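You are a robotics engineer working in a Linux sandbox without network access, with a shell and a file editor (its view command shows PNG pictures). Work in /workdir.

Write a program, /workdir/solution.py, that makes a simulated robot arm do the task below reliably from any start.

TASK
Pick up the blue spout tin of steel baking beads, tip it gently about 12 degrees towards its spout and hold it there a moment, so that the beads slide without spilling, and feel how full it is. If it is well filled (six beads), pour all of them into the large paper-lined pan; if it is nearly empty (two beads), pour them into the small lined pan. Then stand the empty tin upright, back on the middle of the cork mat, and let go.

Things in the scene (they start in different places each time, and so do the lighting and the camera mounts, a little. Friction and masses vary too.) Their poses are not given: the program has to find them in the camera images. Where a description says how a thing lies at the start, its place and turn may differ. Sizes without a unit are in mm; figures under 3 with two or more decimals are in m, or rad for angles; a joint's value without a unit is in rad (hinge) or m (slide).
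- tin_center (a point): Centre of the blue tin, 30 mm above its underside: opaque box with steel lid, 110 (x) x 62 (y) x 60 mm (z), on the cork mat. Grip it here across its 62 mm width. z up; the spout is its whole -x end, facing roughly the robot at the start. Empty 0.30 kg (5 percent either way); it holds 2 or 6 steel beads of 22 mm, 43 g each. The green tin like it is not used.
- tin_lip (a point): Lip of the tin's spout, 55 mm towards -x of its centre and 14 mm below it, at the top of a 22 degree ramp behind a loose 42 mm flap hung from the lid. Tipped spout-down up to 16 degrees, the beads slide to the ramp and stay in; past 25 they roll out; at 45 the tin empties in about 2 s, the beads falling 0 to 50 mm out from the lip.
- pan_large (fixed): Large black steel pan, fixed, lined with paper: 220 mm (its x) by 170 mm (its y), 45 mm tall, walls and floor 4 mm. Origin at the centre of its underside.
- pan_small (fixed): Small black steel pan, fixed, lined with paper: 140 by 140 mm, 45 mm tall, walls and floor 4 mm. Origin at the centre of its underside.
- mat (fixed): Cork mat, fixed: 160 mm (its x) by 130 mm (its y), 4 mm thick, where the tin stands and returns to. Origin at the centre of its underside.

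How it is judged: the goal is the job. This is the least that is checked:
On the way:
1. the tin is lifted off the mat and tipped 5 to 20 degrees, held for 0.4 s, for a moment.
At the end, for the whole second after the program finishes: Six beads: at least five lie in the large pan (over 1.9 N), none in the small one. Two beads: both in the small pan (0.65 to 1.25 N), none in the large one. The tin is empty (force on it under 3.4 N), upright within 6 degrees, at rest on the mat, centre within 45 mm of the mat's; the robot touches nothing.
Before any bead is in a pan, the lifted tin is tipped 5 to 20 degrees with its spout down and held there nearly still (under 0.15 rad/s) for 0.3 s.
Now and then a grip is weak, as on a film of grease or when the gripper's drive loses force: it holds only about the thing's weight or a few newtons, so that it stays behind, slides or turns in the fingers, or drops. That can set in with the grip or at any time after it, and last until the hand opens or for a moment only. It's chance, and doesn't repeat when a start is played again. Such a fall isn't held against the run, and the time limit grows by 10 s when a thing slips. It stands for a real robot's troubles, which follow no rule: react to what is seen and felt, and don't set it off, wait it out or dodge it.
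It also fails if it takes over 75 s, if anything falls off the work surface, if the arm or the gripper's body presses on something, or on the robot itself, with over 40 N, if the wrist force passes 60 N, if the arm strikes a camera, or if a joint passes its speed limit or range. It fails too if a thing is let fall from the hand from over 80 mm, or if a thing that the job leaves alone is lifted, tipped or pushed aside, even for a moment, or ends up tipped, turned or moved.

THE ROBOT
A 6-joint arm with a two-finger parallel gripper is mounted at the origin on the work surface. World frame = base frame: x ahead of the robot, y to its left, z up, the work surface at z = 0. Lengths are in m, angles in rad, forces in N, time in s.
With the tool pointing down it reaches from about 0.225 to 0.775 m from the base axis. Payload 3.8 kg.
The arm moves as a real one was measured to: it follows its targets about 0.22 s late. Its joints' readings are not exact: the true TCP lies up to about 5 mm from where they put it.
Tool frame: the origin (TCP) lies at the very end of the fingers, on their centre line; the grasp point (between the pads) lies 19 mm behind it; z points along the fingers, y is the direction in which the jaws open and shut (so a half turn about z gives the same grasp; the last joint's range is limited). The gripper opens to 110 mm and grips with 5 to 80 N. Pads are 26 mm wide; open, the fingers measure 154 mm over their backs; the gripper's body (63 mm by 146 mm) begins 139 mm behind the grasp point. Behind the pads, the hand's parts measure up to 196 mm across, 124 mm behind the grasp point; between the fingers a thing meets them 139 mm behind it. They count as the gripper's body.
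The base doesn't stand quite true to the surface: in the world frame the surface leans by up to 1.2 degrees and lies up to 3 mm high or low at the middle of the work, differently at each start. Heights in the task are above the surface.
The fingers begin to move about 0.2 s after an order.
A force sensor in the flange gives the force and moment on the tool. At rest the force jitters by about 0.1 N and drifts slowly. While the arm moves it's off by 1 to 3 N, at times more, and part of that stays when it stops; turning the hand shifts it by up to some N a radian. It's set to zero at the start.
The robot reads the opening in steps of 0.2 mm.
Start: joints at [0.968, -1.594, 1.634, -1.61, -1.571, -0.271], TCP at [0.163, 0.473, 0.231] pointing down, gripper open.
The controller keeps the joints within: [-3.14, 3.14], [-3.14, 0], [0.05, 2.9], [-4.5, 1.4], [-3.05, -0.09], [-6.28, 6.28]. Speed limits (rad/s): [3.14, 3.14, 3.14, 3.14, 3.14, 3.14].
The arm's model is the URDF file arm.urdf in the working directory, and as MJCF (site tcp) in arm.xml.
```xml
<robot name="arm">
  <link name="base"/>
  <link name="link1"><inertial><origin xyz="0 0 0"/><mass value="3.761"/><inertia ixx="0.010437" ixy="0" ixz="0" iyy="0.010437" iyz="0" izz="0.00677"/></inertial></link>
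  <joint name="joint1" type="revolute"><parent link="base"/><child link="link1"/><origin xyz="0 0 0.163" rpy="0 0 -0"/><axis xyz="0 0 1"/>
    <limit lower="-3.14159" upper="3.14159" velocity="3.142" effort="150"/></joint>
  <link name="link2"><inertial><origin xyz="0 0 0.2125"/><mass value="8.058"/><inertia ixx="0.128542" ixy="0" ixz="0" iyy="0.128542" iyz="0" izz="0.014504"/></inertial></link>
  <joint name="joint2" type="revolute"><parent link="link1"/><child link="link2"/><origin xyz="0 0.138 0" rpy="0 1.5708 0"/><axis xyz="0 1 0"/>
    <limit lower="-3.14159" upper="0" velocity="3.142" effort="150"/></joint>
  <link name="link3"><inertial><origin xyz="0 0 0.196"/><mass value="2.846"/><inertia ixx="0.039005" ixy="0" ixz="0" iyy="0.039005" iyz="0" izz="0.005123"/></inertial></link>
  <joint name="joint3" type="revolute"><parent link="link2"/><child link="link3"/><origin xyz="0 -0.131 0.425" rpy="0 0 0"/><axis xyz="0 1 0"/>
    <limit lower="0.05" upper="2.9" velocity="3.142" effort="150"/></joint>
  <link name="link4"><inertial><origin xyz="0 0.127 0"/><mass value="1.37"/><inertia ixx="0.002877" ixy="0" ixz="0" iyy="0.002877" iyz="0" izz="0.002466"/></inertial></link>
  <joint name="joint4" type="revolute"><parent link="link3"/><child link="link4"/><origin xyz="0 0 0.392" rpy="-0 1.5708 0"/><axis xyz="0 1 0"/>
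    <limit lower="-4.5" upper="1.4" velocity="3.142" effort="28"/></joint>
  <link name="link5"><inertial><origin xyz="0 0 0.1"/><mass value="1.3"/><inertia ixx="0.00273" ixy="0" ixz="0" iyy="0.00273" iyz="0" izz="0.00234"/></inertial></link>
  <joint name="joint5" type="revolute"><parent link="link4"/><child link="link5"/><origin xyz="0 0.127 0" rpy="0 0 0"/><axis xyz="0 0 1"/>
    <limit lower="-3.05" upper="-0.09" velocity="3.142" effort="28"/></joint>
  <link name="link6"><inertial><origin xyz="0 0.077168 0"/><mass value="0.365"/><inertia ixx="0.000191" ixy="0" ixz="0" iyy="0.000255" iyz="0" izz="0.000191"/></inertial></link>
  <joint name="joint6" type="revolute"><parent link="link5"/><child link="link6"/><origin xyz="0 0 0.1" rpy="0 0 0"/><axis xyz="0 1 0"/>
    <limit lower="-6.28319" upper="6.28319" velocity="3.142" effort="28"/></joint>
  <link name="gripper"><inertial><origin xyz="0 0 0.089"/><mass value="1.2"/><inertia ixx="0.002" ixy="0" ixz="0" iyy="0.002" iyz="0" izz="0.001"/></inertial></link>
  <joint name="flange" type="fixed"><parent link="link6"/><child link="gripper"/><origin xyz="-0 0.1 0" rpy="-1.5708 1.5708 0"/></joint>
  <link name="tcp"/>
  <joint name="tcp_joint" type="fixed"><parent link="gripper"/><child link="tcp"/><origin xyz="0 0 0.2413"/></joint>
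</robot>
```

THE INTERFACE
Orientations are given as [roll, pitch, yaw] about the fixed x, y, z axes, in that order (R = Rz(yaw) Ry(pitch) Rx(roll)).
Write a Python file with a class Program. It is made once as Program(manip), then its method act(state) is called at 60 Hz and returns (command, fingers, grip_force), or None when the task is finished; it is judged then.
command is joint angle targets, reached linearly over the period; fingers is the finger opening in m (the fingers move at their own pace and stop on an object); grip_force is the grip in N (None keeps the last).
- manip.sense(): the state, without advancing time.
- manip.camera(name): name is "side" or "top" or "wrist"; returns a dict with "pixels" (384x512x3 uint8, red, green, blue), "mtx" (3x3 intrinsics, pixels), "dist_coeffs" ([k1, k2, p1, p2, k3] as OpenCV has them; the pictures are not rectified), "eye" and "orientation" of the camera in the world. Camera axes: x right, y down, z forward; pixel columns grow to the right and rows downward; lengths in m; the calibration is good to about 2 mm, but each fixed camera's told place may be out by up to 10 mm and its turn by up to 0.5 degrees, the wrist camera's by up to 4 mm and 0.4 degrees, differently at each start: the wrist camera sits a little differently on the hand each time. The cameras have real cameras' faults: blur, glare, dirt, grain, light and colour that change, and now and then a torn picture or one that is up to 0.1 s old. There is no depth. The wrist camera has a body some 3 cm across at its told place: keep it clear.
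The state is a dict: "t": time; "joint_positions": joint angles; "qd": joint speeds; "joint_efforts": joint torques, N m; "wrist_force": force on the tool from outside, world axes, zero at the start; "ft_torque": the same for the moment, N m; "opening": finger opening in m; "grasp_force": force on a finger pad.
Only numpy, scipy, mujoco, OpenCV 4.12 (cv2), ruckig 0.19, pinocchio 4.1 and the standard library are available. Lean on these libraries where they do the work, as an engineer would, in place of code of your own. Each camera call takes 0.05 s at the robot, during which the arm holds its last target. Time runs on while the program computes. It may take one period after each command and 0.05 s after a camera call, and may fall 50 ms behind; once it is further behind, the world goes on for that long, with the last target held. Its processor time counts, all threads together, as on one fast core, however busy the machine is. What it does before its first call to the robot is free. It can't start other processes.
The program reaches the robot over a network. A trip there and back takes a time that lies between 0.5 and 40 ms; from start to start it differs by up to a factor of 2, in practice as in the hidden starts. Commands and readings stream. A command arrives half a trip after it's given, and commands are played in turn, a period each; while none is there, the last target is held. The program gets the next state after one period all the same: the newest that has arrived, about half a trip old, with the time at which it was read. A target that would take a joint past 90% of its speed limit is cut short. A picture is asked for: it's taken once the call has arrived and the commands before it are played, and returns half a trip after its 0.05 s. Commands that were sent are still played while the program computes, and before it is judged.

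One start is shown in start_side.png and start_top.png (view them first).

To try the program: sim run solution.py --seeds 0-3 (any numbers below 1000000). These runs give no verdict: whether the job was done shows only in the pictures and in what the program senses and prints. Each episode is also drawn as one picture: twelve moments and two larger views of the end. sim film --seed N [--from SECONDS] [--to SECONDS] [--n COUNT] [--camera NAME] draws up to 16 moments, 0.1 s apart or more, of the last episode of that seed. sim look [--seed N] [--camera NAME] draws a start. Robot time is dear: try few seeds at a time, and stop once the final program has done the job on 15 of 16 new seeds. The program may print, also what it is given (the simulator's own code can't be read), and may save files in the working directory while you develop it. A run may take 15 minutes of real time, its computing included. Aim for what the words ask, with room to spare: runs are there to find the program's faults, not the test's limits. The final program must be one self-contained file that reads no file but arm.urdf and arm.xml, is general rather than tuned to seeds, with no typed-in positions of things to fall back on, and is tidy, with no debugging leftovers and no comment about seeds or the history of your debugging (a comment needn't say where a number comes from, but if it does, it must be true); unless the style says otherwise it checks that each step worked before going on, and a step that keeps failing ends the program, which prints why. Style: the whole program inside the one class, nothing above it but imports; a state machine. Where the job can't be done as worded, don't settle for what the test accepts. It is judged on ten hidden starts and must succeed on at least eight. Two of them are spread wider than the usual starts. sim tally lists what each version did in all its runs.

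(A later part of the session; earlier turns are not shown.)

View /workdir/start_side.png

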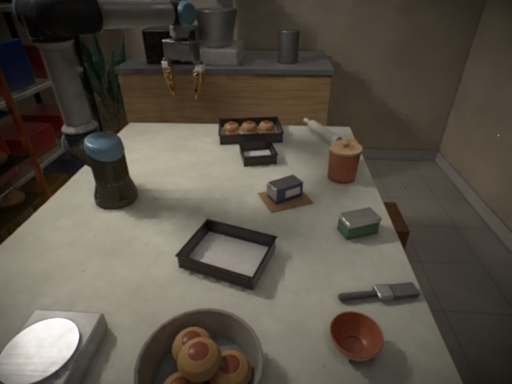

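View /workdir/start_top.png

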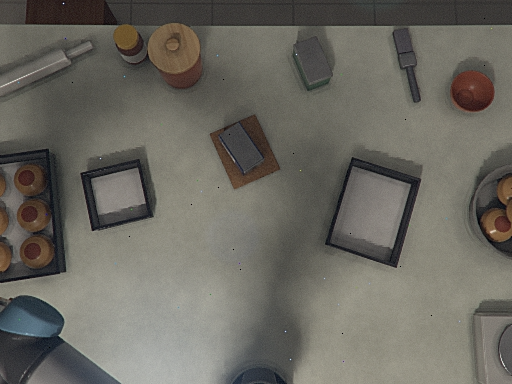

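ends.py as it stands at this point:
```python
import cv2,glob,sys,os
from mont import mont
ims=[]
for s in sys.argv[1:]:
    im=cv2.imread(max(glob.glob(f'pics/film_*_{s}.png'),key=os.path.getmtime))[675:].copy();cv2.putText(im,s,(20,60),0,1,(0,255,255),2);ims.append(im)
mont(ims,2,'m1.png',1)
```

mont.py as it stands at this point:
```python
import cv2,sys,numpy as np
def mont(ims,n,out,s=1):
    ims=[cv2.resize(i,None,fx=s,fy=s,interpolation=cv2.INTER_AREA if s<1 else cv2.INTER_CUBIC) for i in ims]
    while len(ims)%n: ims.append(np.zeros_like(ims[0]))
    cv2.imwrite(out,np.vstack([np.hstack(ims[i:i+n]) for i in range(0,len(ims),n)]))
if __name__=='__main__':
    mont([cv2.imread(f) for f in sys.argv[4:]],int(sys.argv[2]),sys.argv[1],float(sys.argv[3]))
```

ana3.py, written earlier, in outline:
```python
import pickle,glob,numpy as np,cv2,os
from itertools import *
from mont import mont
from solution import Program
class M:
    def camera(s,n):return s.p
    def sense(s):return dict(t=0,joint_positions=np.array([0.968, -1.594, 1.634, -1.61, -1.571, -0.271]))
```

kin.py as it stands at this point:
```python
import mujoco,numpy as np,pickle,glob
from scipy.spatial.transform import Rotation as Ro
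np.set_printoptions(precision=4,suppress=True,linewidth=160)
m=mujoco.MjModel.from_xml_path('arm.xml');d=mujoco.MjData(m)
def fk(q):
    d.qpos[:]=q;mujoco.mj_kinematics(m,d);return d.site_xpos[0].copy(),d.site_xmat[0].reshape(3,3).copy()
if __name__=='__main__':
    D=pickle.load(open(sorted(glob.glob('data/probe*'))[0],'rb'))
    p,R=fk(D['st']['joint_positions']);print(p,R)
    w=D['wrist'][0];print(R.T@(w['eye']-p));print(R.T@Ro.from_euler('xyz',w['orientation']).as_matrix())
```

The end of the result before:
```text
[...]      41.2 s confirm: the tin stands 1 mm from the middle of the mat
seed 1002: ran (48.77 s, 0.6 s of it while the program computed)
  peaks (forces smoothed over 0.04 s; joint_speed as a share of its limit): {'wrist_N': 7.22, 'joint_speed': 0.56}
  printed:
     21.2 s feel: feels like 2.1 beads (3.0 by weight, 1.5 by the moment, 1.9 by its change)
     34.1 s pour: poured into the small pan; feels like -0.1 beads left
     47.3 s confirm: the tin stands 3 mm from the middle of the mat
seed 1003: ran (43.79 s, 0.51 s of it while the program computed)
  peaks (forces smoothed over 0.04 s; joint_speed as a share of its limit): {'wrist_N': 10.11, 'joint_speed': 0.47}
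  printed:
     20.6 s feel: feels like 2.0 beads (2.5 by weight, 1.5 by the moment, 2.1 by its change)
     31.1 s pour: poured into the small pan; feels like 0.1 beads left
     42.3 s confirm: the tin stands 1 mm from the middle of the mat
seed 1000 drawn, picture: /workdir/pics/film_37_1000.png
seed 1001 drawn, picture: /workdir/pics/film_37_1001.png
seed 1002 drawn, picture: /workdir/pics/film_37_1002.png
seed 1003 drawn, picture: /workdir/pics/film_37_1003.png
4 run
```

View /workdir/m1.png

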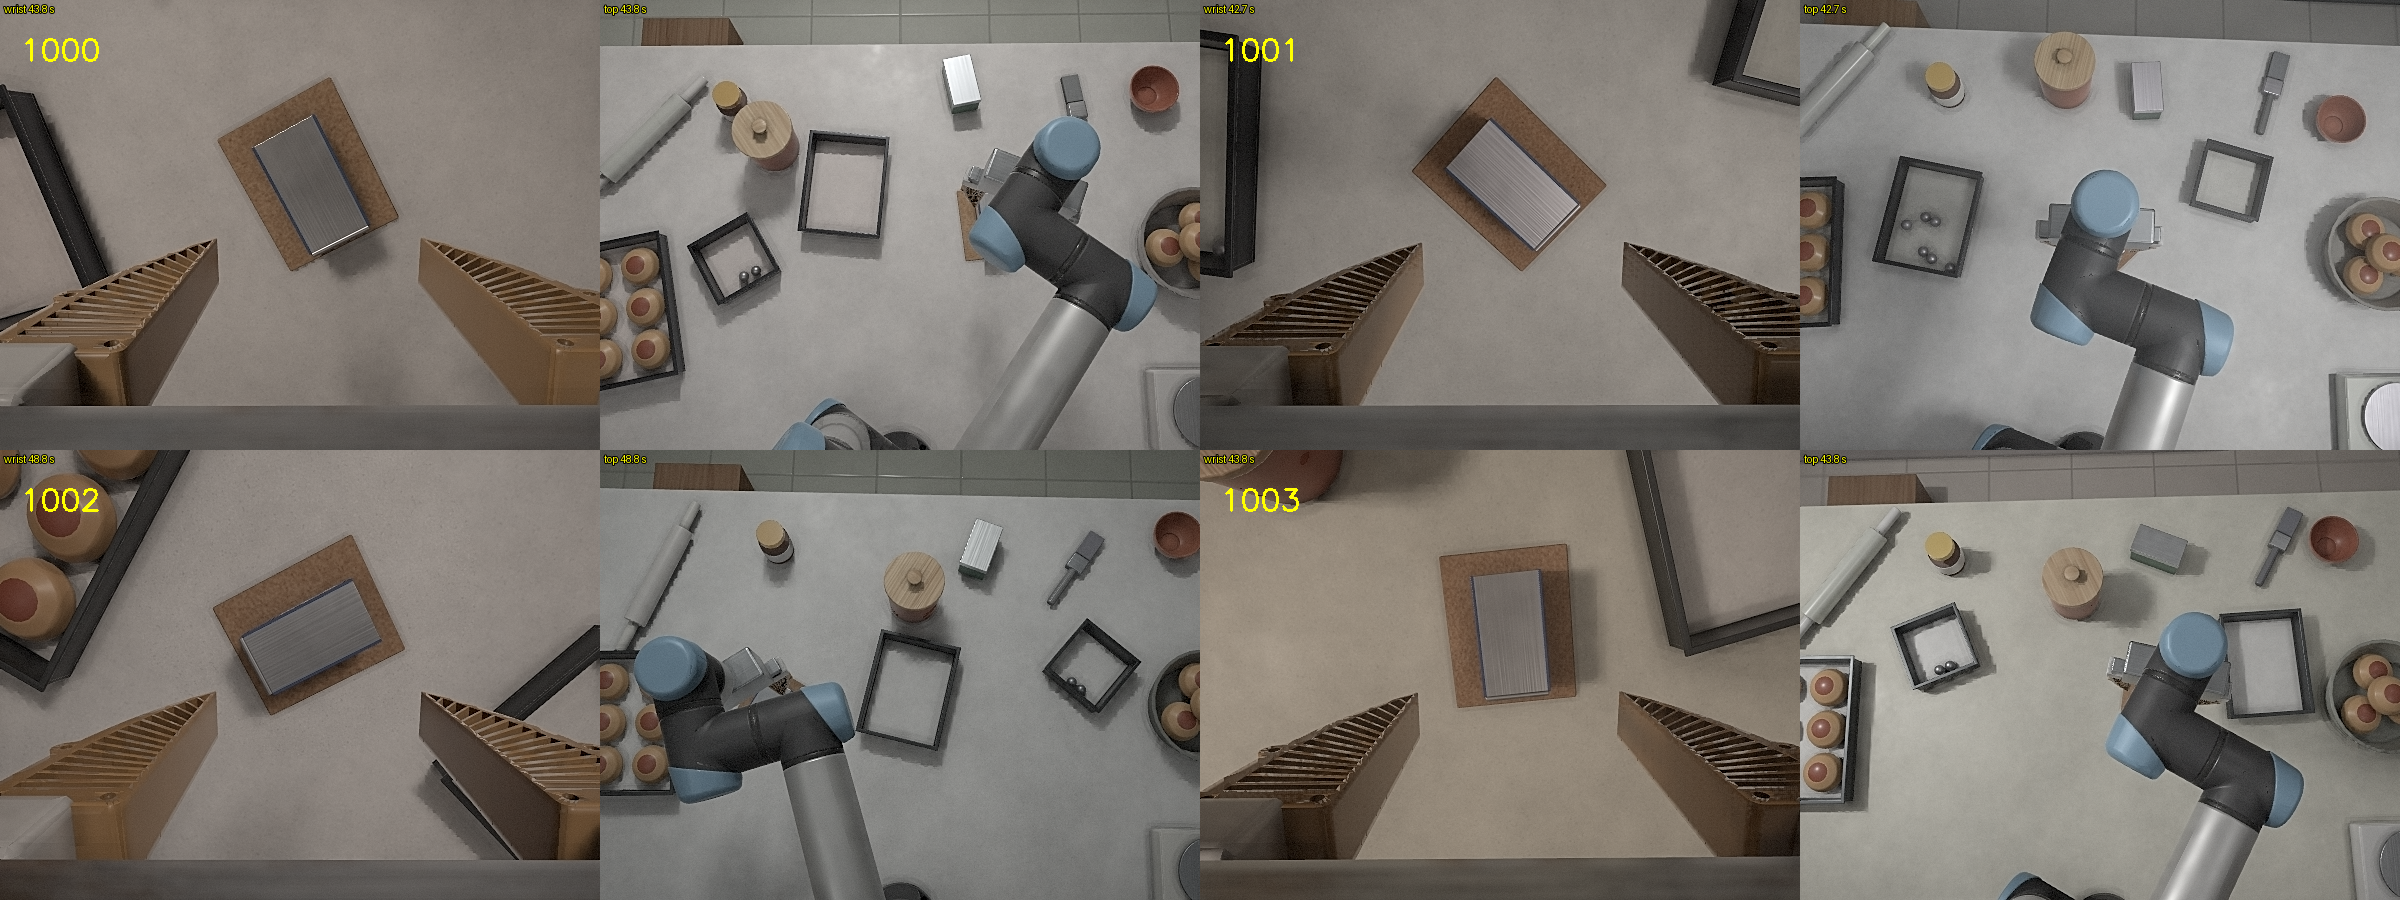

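```bash
cd /workdir; sim run solution.py --seeds 1004-1009; python3 ends.py {1004..1009}
```

View /workdir/m1.png

```text
seed 1004: ran (41.81 s, 0.54 s of it while the program computed)
  peaks (forces smoothed over 0.04 s; joint_speed as a share of its limit): {'wrist_N': 7.42, 'joint_speed': 0.49}
  printed:
     20.9 s feel: feels like 5.6 beads (5.2 by weight, 5.5 by the moment, 6.0 by its change)
     30.3 s pour: poured into the large pan; feels like -0.0 beads left
     40.3 s confirm: the tin stands 4 mm from the middle of the mat
seed 1005: ran (47.18 s, 0.57 s of it while the program computed)
  peaks (forces smoothed over 0.04 s; joint_speed as a share of its limit): {'wrist_N': 4.96, 'joint_speed': 0.6}
  printed:
     20.6 s feel: feels like 0.7 beads (0.0 by weight, 0.4 by the moment, 1.6 by its change)
     33.0 s pour: poured into the small pan; feels like -0.0 beads left
     45.7 s confirm: the tin stands 2 mm from the middle of the mat
seed 1006: ran (42.83 s, 0.58 s of it while the program computed)
  peaks (forces smoothed over 0.04 s; joint_speed as a share of its limit): {'wrist_N': 6.64, 'joint_speed': 0.47}
  printed:
     20.2 s feel: feels like 2.3 beads (3.6 by weight, 1.3 by the moment, 2.1 by its change)
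     30.7 s pour: poured into the small pan; feels like -0.5 beads left
     41.4 s confirm: the tin stands 0 mm from the middle of the mat
seed 1007: ran (51.65 s, 0.55 s of it while the program computed)
  peaks (forces smoothed over 0.04 s; joint_speed as a share of its limit): {'wrist_N': 7.72, 'joint_speed': 0.46}
  printed:
     20.4 s feel: feels like 1.1 beads (1.7 by weight, 0.3 by the moment, 1.2 by its change)
     36.6 s pour: poured into the small pan; feels like 0.9 beads left
     50.2 s confirm: the tin stands 1 mm from the middle of the mat
seed 1008: ran (43.38 s, 0.81 s of it while the program computed)
  peaks (forces smoothed over 0.04 s; joint_speed as a share of its limit): {'wrist_N': 6.18, 'joint_speed': 0.5}
  printed:
     20.7 s feel: feels like 1.9 beads (2.1 by weight, 1.2 by the moment, 2.3 by its change)
     30.8 s pour: poured into the small pan; feels like 0.2 beads left
     41.7 s confirm: the tin stands 2 mm from the middle of the mat
seed 1009: ran (47.49 s, 0.56 s of it while the program computed)
  peaks (forces smoothed over 0.04 s; joint_speed as a share of its limit): {'wrist_N': 5.72, 'joint_speed': 0.49}
  printed:
     20.9 s feel: feels like 1.8 beads (1.8 by weight, 1.7 by the moment, 2.0 by its change)
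     33.0 s pour: poured into the small pan; feels like 0.1 beads left
     46.0 s confirm: the tin stands 4 mm from the middle of the mat
seed 1004 drawn, picture: /workdir/pics/film_43_1004.png
seed 1005 drawn, picture: /workdir/pics/film_43_1005.png
seed 1006 drawn, picture: /workdir/pics/film_43_1006.png
seed 1007 drawn, picture: /workdir/pics/film_43_1007.png
seed 1008 drawn, picture: /workdir/pics/film_43_1008.png
seed 1009 drawn, picture: /workdir/pics/film_43_1009.png
6 run
```

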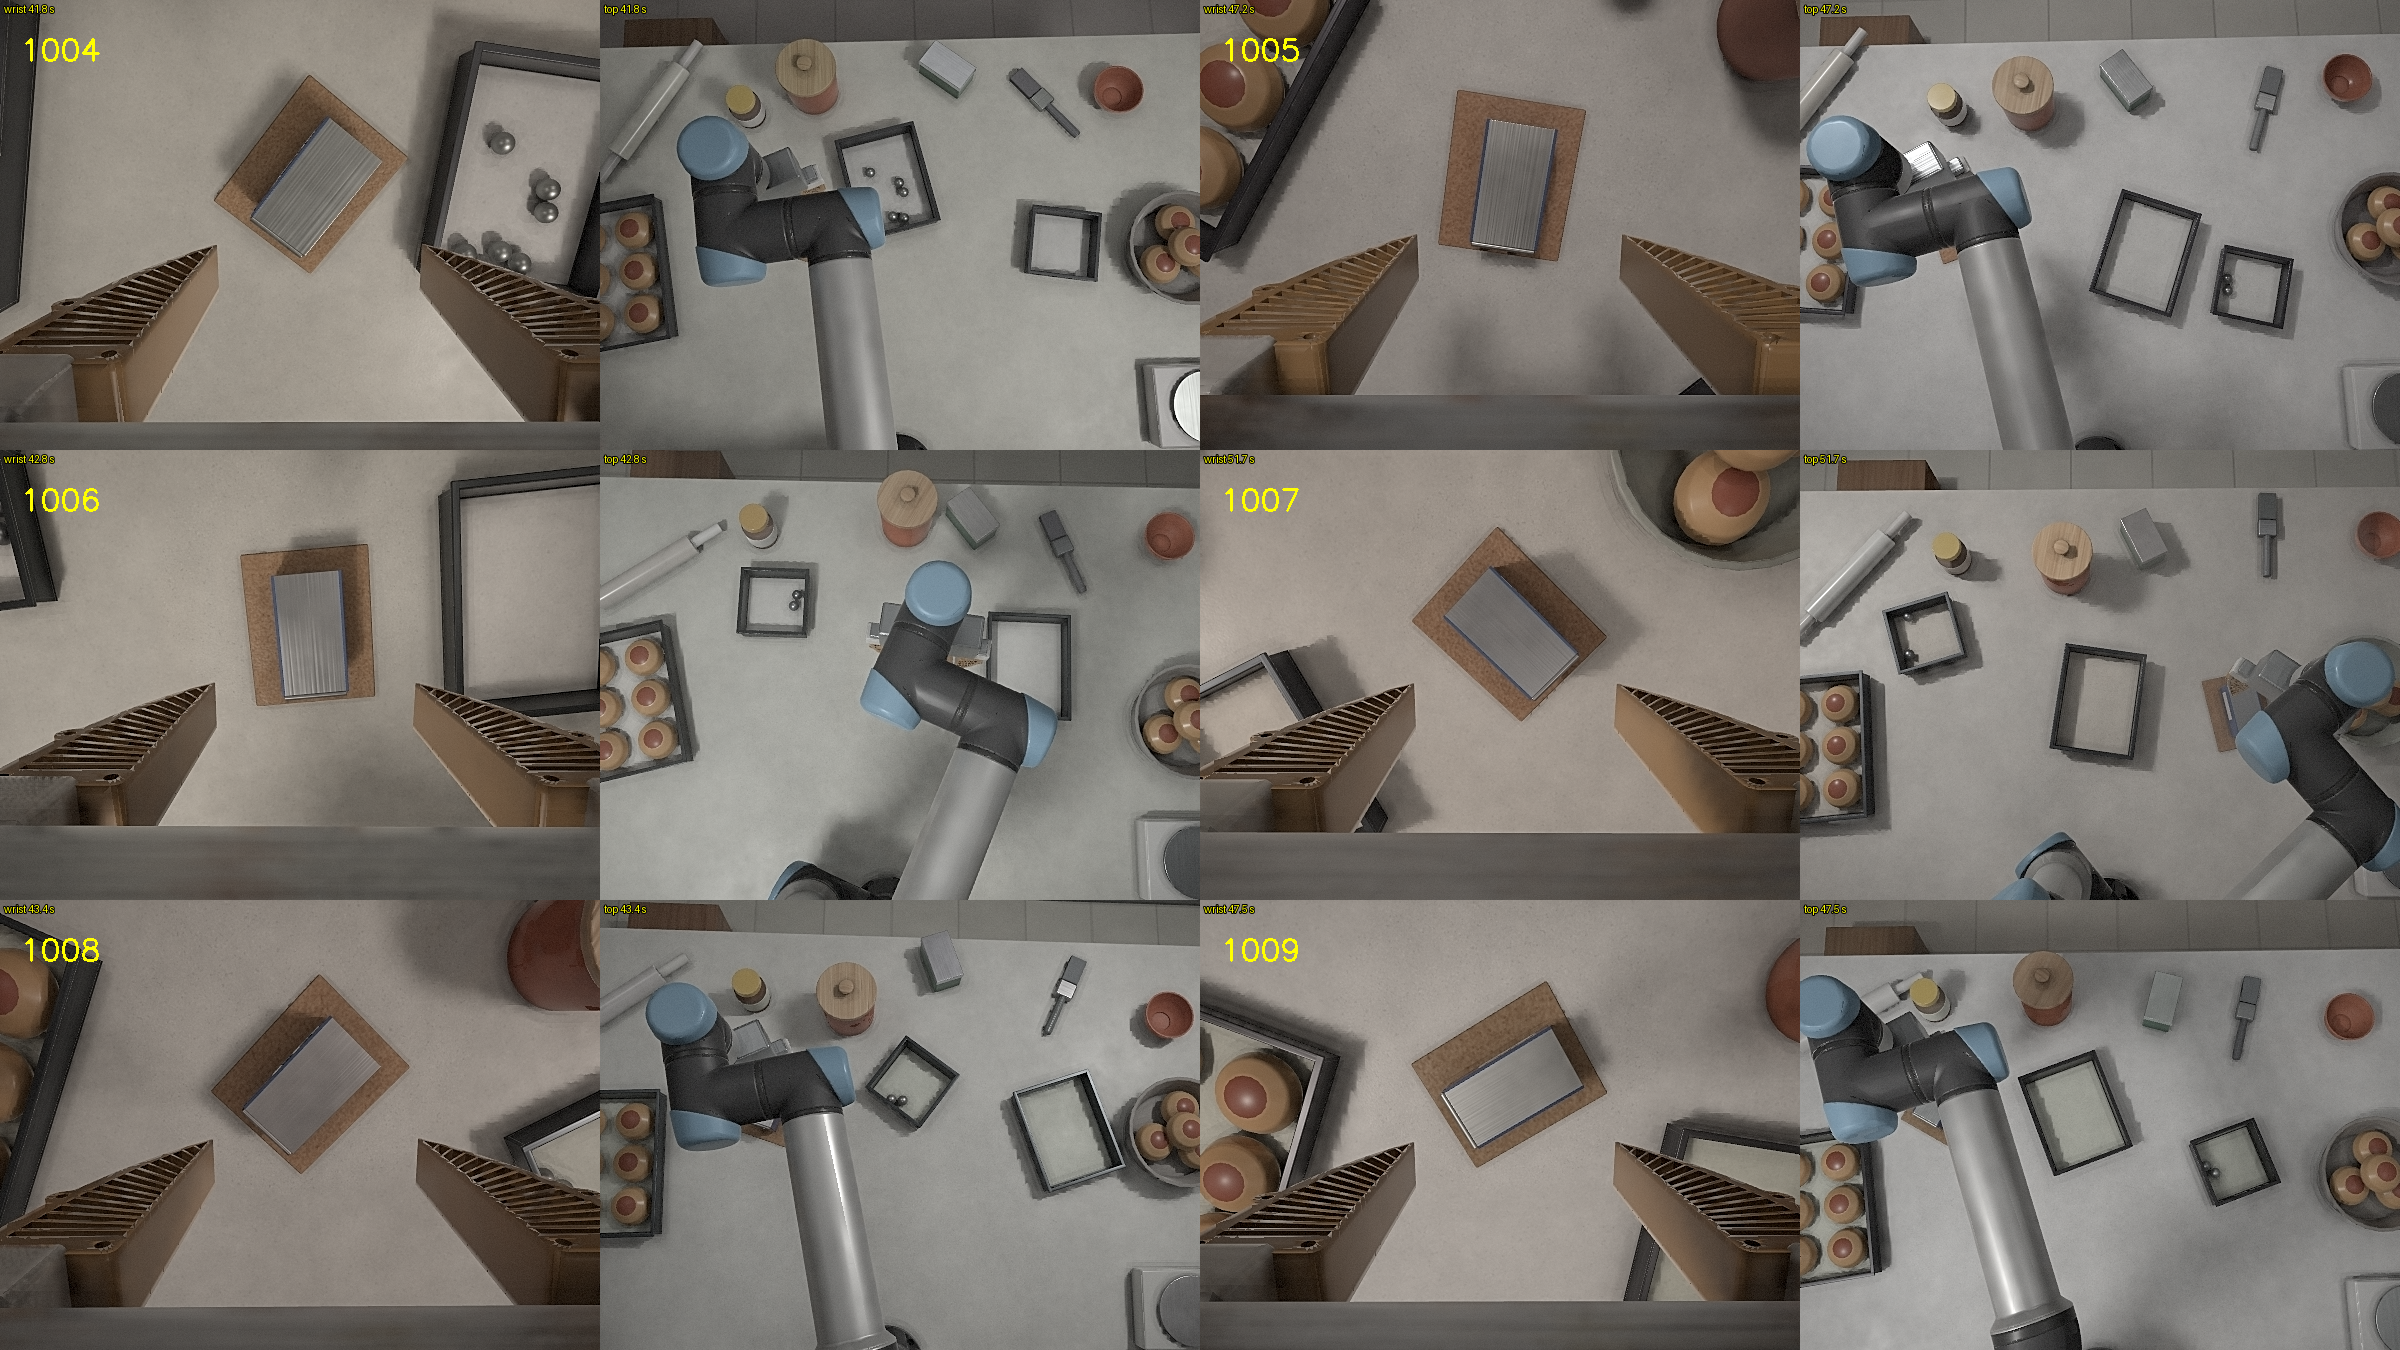

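```bash
cd /workdir; sim run solution.py --seeds 1010-1015; python3 ends.py {1010..1015}
```

View /workdir/m1.png

```text
seed 1010: ran (42.03 s, 0.56 s of it while the program computed)
  peaks (forces smoothed over 0.04 s; joint_speed as a share of its limit): {'wrist_N': 6.26, 'joint_speed': 0.55}
  printed:
     20.6 s feel: feels like 6.0 beads (7.3 by weight, 4.8 by the moment, 6.0 by its change)
     30.4 s pour: poured into the large pan; feels like -0.2 beads left
     40.6 s confirm: the tin stands 2 mm from the middle of the mat
seed 1011: ran (42.74 s, 0.61 s of it while the program computed)
  peaks (forces smoothed over 0.04 s; joint_speed as a share of its limit): {'wrist_N': 7.58, 'joint_speed': 0.54}
  printed:
     20.9 s feel: feels like 1.3 beads (0.5 by weight, 1.6 by the moment, 1.8 by its change)
     30.6 s pour: poured into the small pan; feels like 0.4 beads left
     41.2 s confirm: the tin stands 2 mm from the middle of the mat
seed 1012: ran (42.08 s, 0.51 s of it while the program computed)
  peaks (forces smoothed over 0.04 s; joint_speed as a share of its limit): {'wrist_N': 5.46, 'joint_speed': 0.52}
  printed:
     20.4 s feel: feels like 2.5 beads (3.0 by weight, 2.3 by the moment, 2.2 by its change)
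     30.1 s pour: poured into the small pan; feels like 0.4 beads left
     40.6 s confirm: the tin stands 3 mm from the middle of the mat
seed 1013: ran (41.99 s, 0.58 s of it while the program computed)
  peaks (forces smoothed over 0.04 s; joint_speed as a share of its limit): {'wrist_N': 9.21, 'joint_speed': 0.47}
  printed:
     20.2 s feel: feels like 2.0 beads (2.6 by weight, 1.7 by the moment, 1.6 by its change)
     29.7 s pour: poured into the small pan; feels like 0.0 beads left
     40.5 s confirm: the tin stands 2 mm from the middle of the mat
seed 1014: ran (40.43 s, 0.47 s of it while the program computed)
  peaks (forces smoothed over 0.04 s; joint_speed as a share of its limit): {'wrist_N': 6.04, 'joint_speed': 0.49}
  printed:
     20.0 s feel: feels like 5.8 beads (6.3 by weight, 5.7 by the moment, 5.4 by its change)
     29.4 s pour: poured into the large pan; feels like 0.2 beads left
     39.0 s confirm: the tin stands 1 mm from the middle of the mat
seed 1015: ran (42.57 s, 0.52 s of it while the program computed)
  peaks (forces smoothed over 0.04 s; joint_speed as a share of its limit): {'wrist_N': 6.17, 'joint_speed': 0.49}
  printed:
     20.3 s feel: feels like 5.7 beads (6.3 by weight, 4.9 by the moment, 6.0 by its change)
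     30.5 s pour: poured into the large pan; feels like 0.0 beads left
     41.1 s confirm: the tin stands 5 mm from the middle of the mat
seed 1010 drawn, picture: /workdir/pics/film_49_1010.png
seed 1011 drawn, picture: /workdir/pics/film_49_1011.png
seed 1012 drawn, picture: /workdir/pics/film_49_1012.png
seed 1013 drawn, picture: /workdir/pics/film_49_1013.png
seed 1014 drawn, picture: /workdir/pics/film_49_1014.png
seed 1015 drawn, picture: /workdir/pics/film_49_1015.png
6 run
```

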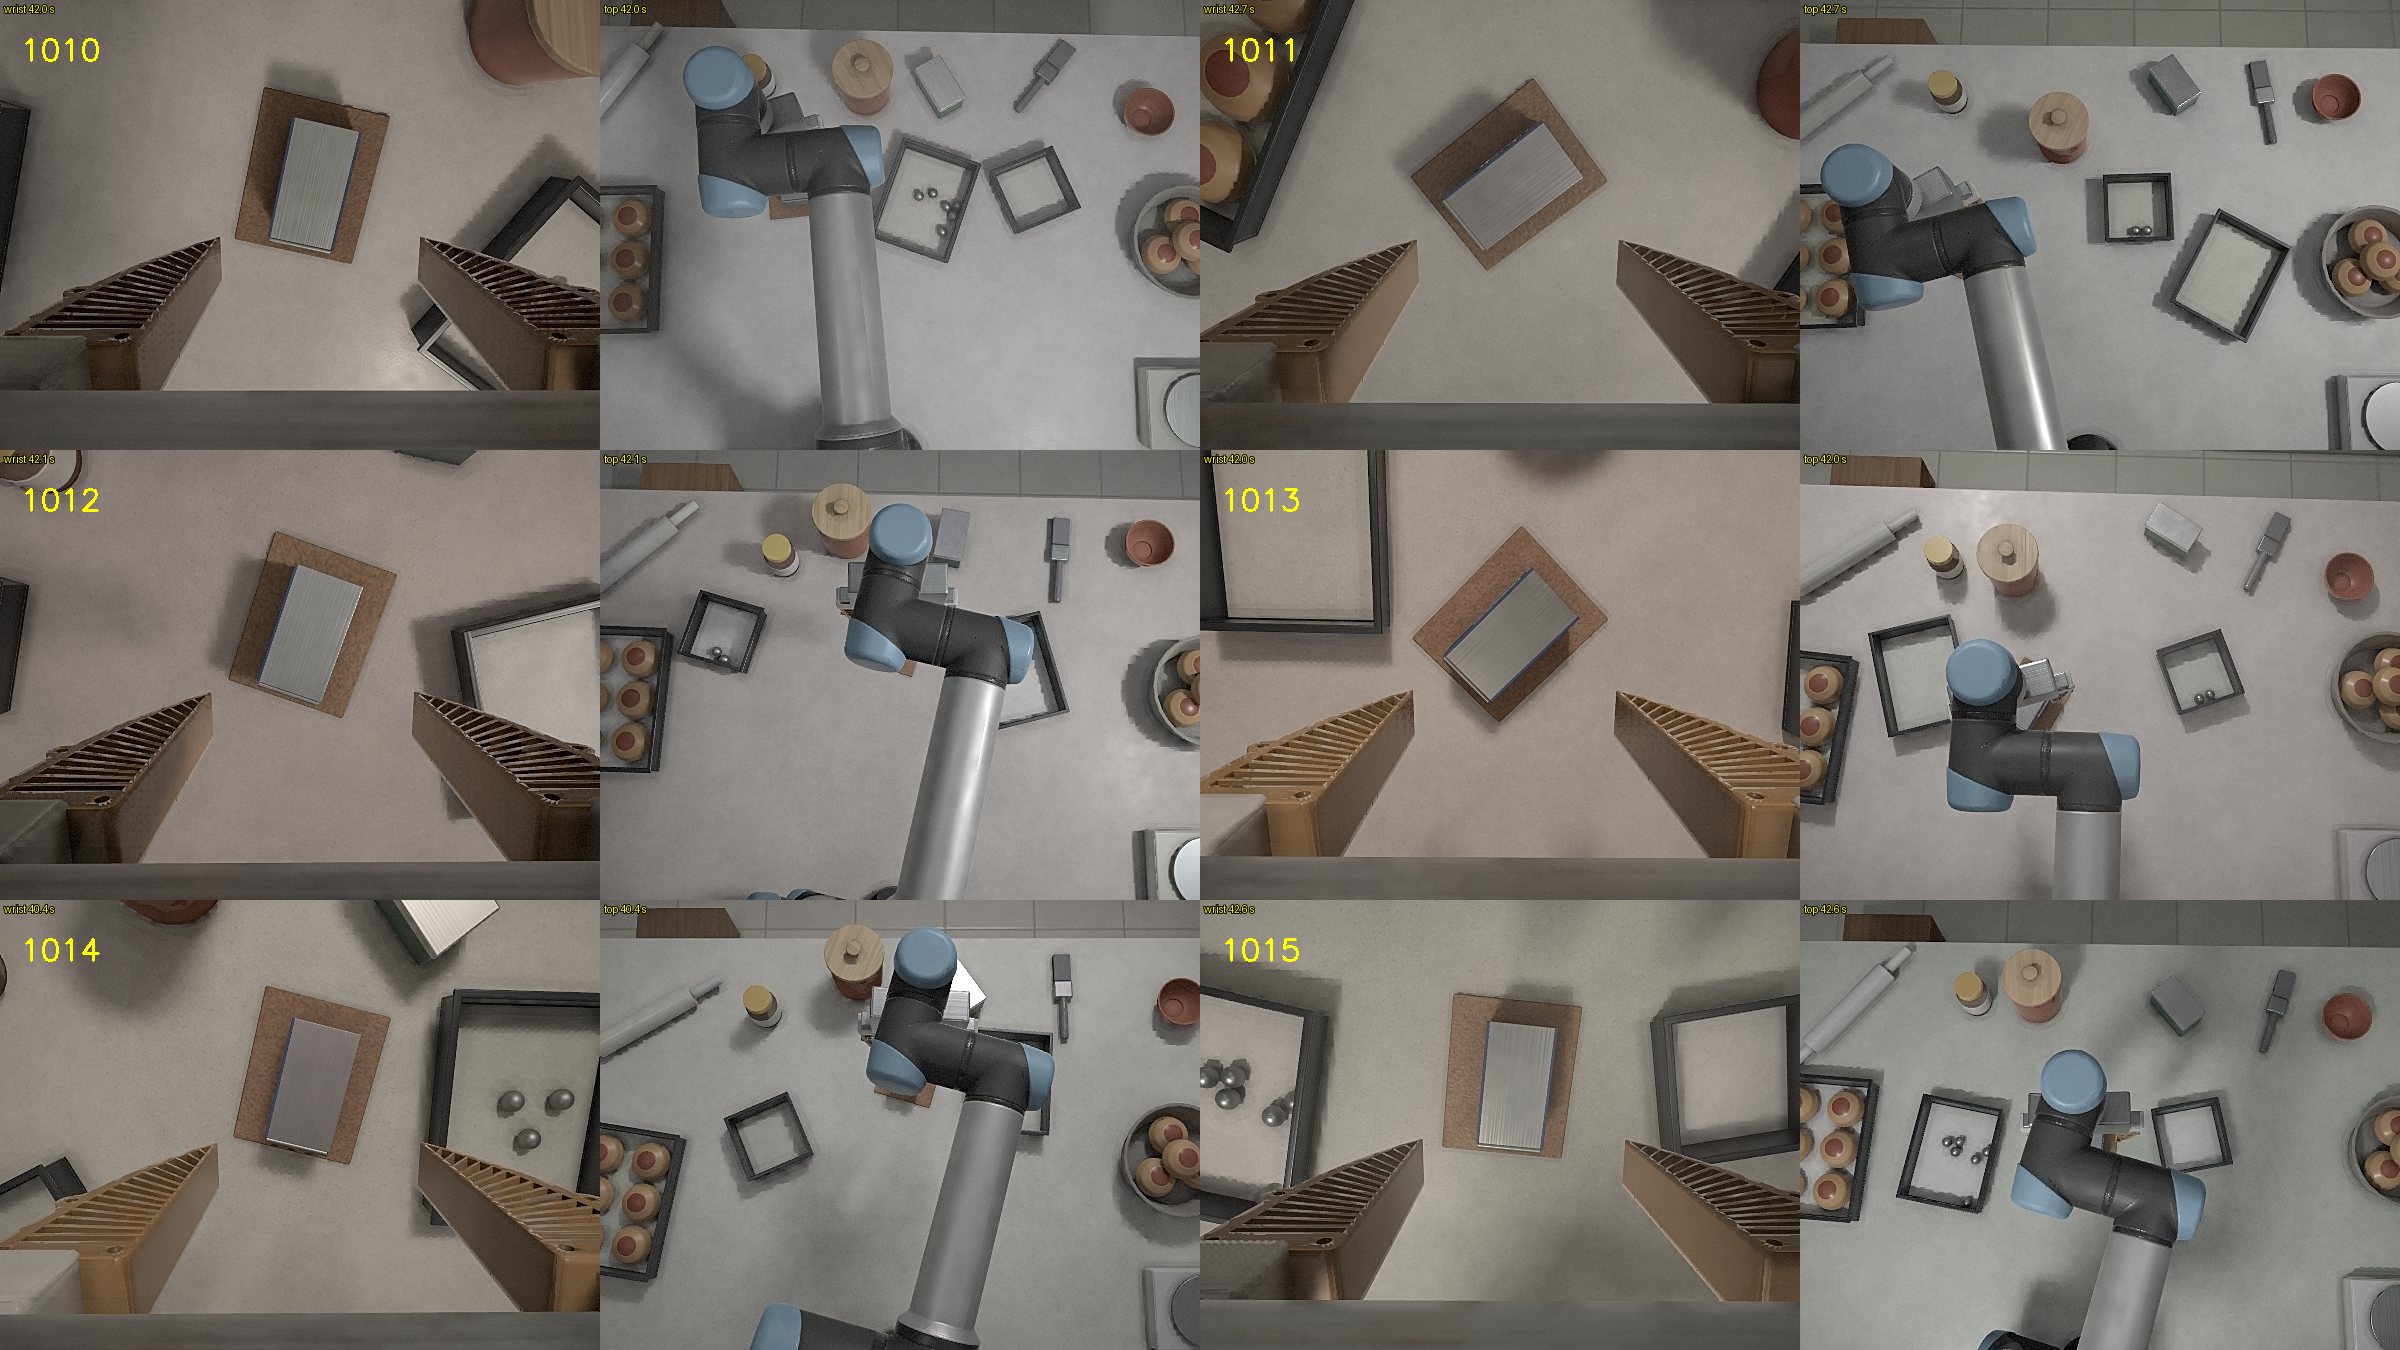

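```bash
cd /workdir; a=$(sim film --seed 1014 --from 30.5 --to 39 --n 12 --camera wrist | awk '{print $2}'); b=$(sim film --seed 1014 --from 33 --to 39 --n 4 --camera side | awk '{print $2}'); c=$(sim film --seed 1010 --from 31.8 --to 33.2 --n 4 --camera wrist | awk '{print $2}'); python3 - $a $b $c <<'E'
import cv2,sys,numpy as np
I=[cv2.imread(f) for f in sys.argv[1:]]
z=[cv2.resize(cv2.imread(f'pics/film_49_{s}.png')[675+y:675+y+140,x:x+140],(600,600),interpolation=cv2.INTER_CUBIC) for s,x,y in((1010,860,130),(1015,685,180))]
cv2.imwrite('m1.png',np.vstack([cv2.resize(i,(1200,i.shape[0]*1200//i.shape[1])) for i in I]+[np.hstack(z)]))
E
sim tally; sed -n '500,$p' solution.py | grep -n "#"
```

View /workdir/m1.png

```text
versions 1-4: 16 runs
version 5, dev.py: 7 runs, on seeds 3-9; peak wrist force 8 N, highest fall 60 mm, largest shift of a thing to be left alone 486 mm
version 6, dev.py: 1 runs, on seeds 5; peak wrist force 2 N, highest fall 0 mm, largest shift of a thing to be left alone 0 mm
version 7, dev.py: 1 runs, on seeds 5; peak wrist force 6 N, highest fall 49 mm, largest shift of a thing to be left alone 336 mm
version 8, fault_4.py: 1 runs, on seeds 4; peak wrist force 4 N, highest fall 19 mm, largest shift of a thing to be left alone 316 mm
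version 9, fault_6.py: 1 runs, on seeds 6; peak wrist force 30 N, highest fall 42 mm, largest shift of a thing to be left alone 448 mm
version 10, fault_8.py: 1 runs, on seeds 8; peak wrist force 4 N, highest fall 54 mm, largest shift of a thing to be left alone 326 mm
version 11, fault_7.py: 1 runs, on seeds 7; peak wrist force 6 N, highest fall 63 mm, largest shift of a thing to be left alone 450 mm
version 12, fault_9.py: 1 runs, on seeds 9; peak wrist force 4 N, highest fall 61 mm, largest shift of a thing to be left alone 499 mm
version 13, fault_4.py: 1 runs, on seeds 4; peak wrist force 8 N, highest fall 24 mm, largest shift of a thing to be left alone 314 mm
version 14, fault_8.py: 1 runs, on seeds 8; peak wrist force 5 N, highest fall 38 mm, largest shift of a thing to be left alone 417 mm
version 15, fault_125.py: 1 runs, on seeds 125; peak wrist force 8 N, highest fall 56 mm, largest shift of a thing to be left alone 428 mm
version 16, solution.py as it stands: 16 runs, on seeds 1000-1015; peak wrist force 10 N, highest fall 73 mm, largest shift of a thing to be left alone 738 mm
28:    # ------------------------------------------------------------------ geometry
93:    # ------------------------------------------------------------------ vision
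198:        # Spots on the blue back, on the blue sides clear of their labels, and on the steel lid.
209:            # Edge directions as doubled angles, so that either polarity counts alike.
269:        # On its side it has nearly the same outline; only the colours tell.
278:        rings = rings[:, rings[0, :, 0] > -0.038]  # the gripper's body may hide the spout end
285:            warm[:, back] = abs(warm[:, back])  # the blue back may show beyond the lid
```

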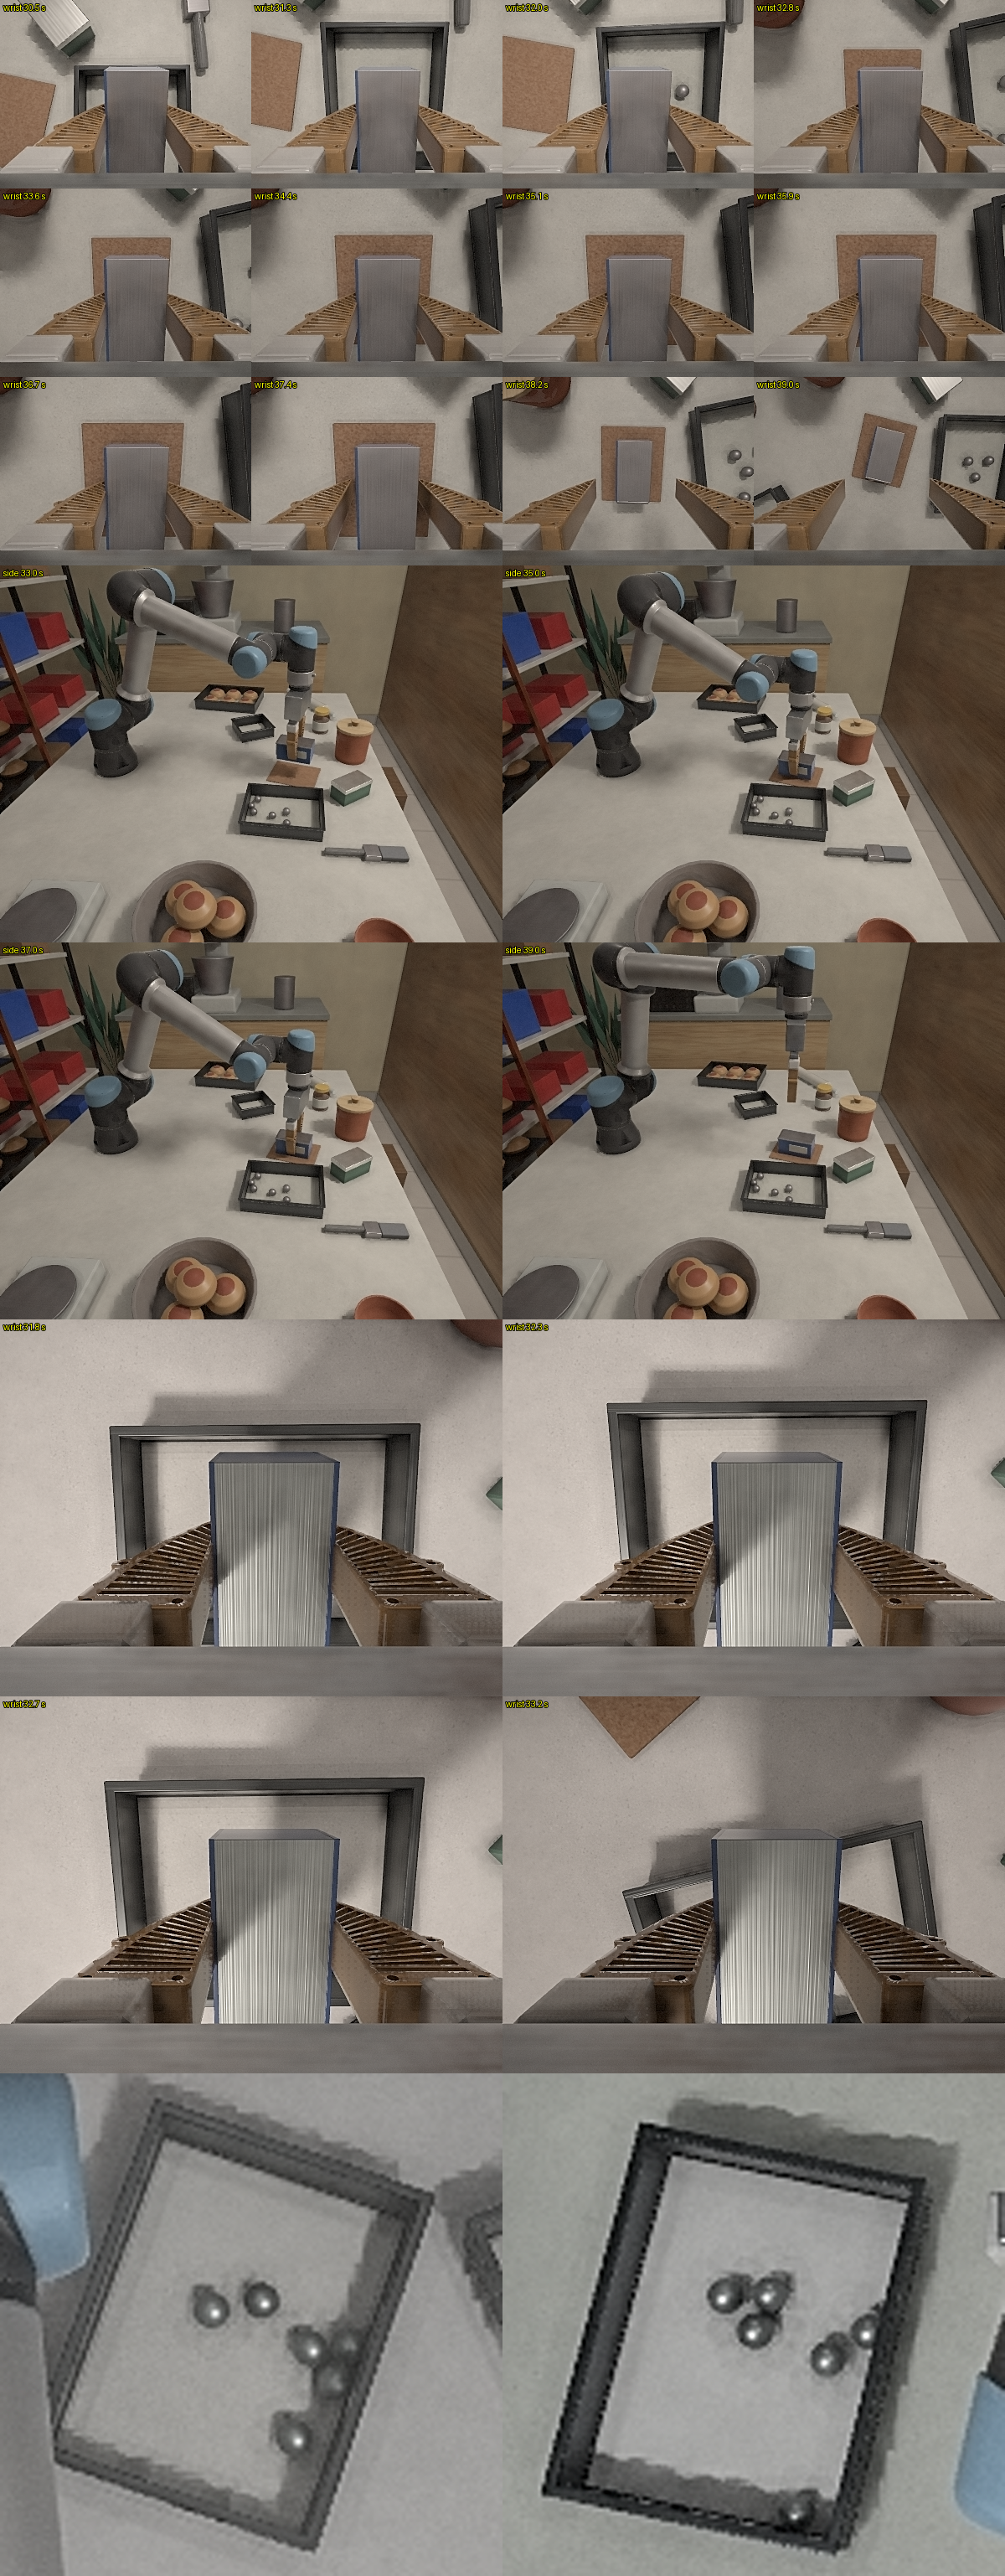

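```bash
cd /workdir; cat > diffs.py <<'E'
import subprocess,cv2,numpy as np,pickle,glob
from mont import mont
from ana3 import s,m
cam=pickle.load(open(sorted(glob.glob('data/probe*'))[0],'rb'))['top'][0];ims=[]
for k in range(1000,1016):
    f=subprocess.check_output(f'sim film --seed {k} --n 2 --camera top',shell=True,text=True).split()[-1];im=cv2.imread(f);w=im.shape[1]//2;a,b=im[:,:w],im[:,w:]
    d=cv2.GaussianBlur(cv2.absdiff(a,b).max(2),(0,0),1)>22;o=b.copy();o[d]=o[d]//2+np.uint8((127,0,127));cv2.putText(o,str(k),(20,440),0,1,(0,255,255),2);ims.append(o)
    f=subprocess.check_output(f'sim look --seed {k} --camera top',shell=True,text=True).split()[-1];m.p=dict(cam,pixels=cv2.imread(f)[...,::-1].copy());v=s.picture('top');s.places={}
    for n in('large pan','small pan','mat'):s.places[n]=s.search_table(v,n)[0]
    print(k,round(1e3*s.off_mat(s.places['large pan' if k in(1001,1004,1010,1014,1015) else 'small pan'])),end='; ')
mont(ims,4,'m1.png',.85)
E
python3 diffs.py
```

View /workdir/m1.png

```text
1000 552; 1001 354; 1002 699; 1003 476; 1004 220; 1005 651; 1006 356; 1007 692; 1008 317; 1009 648; 1010 290; 1011 384; 1012 370; 1013 368; 1014 212; 1015 291;
```

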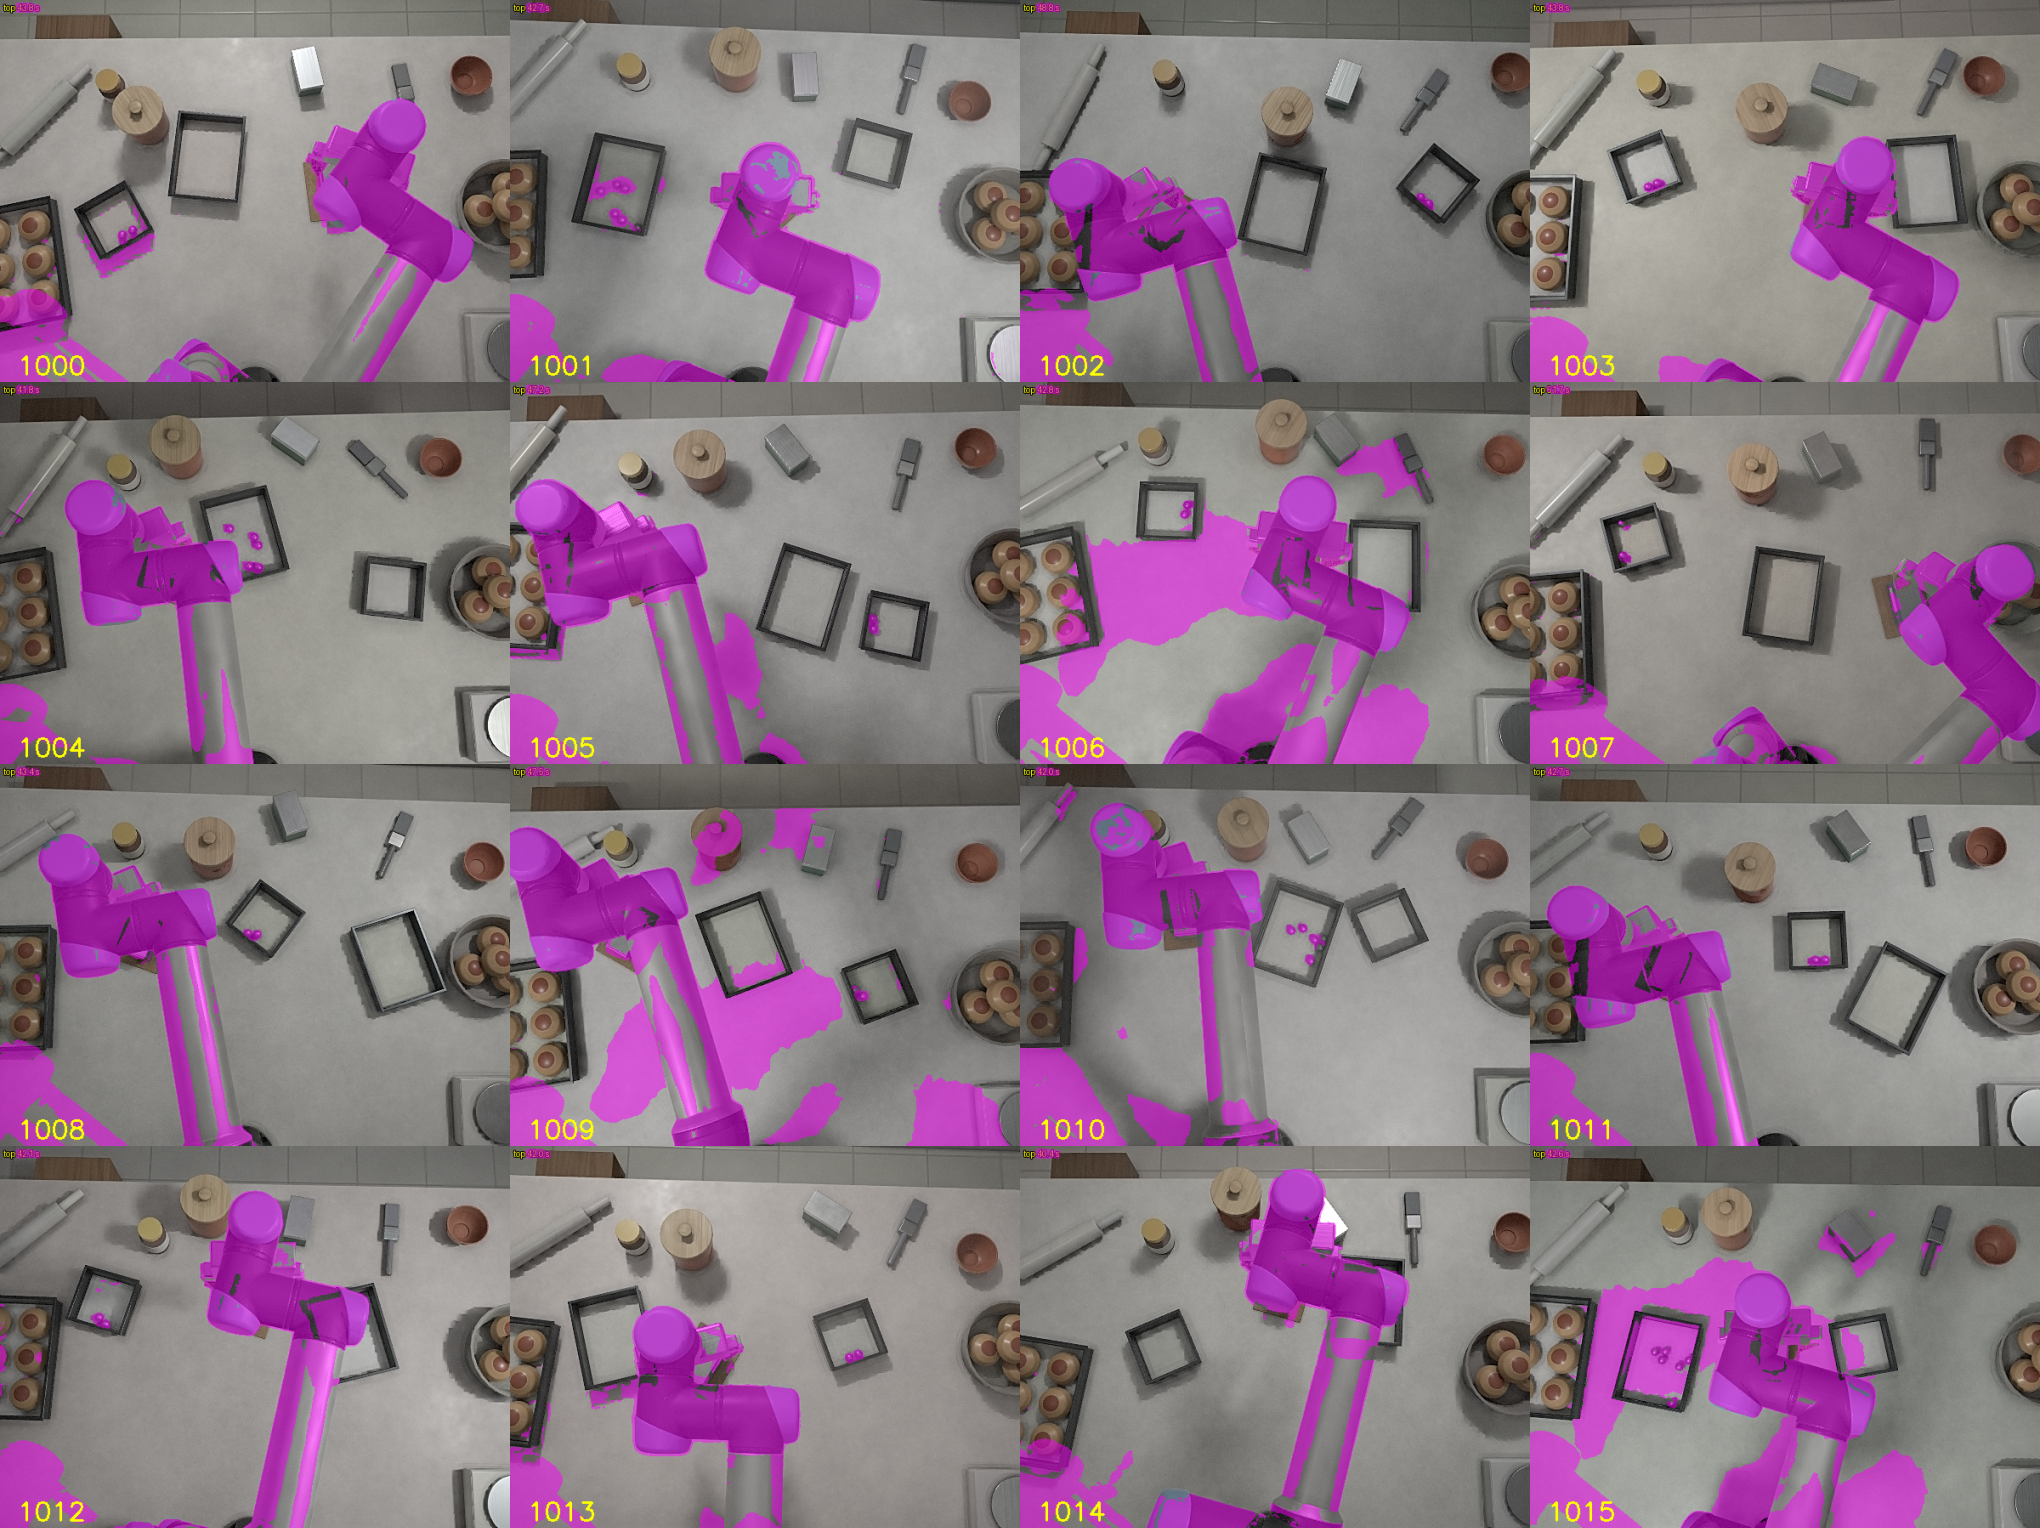

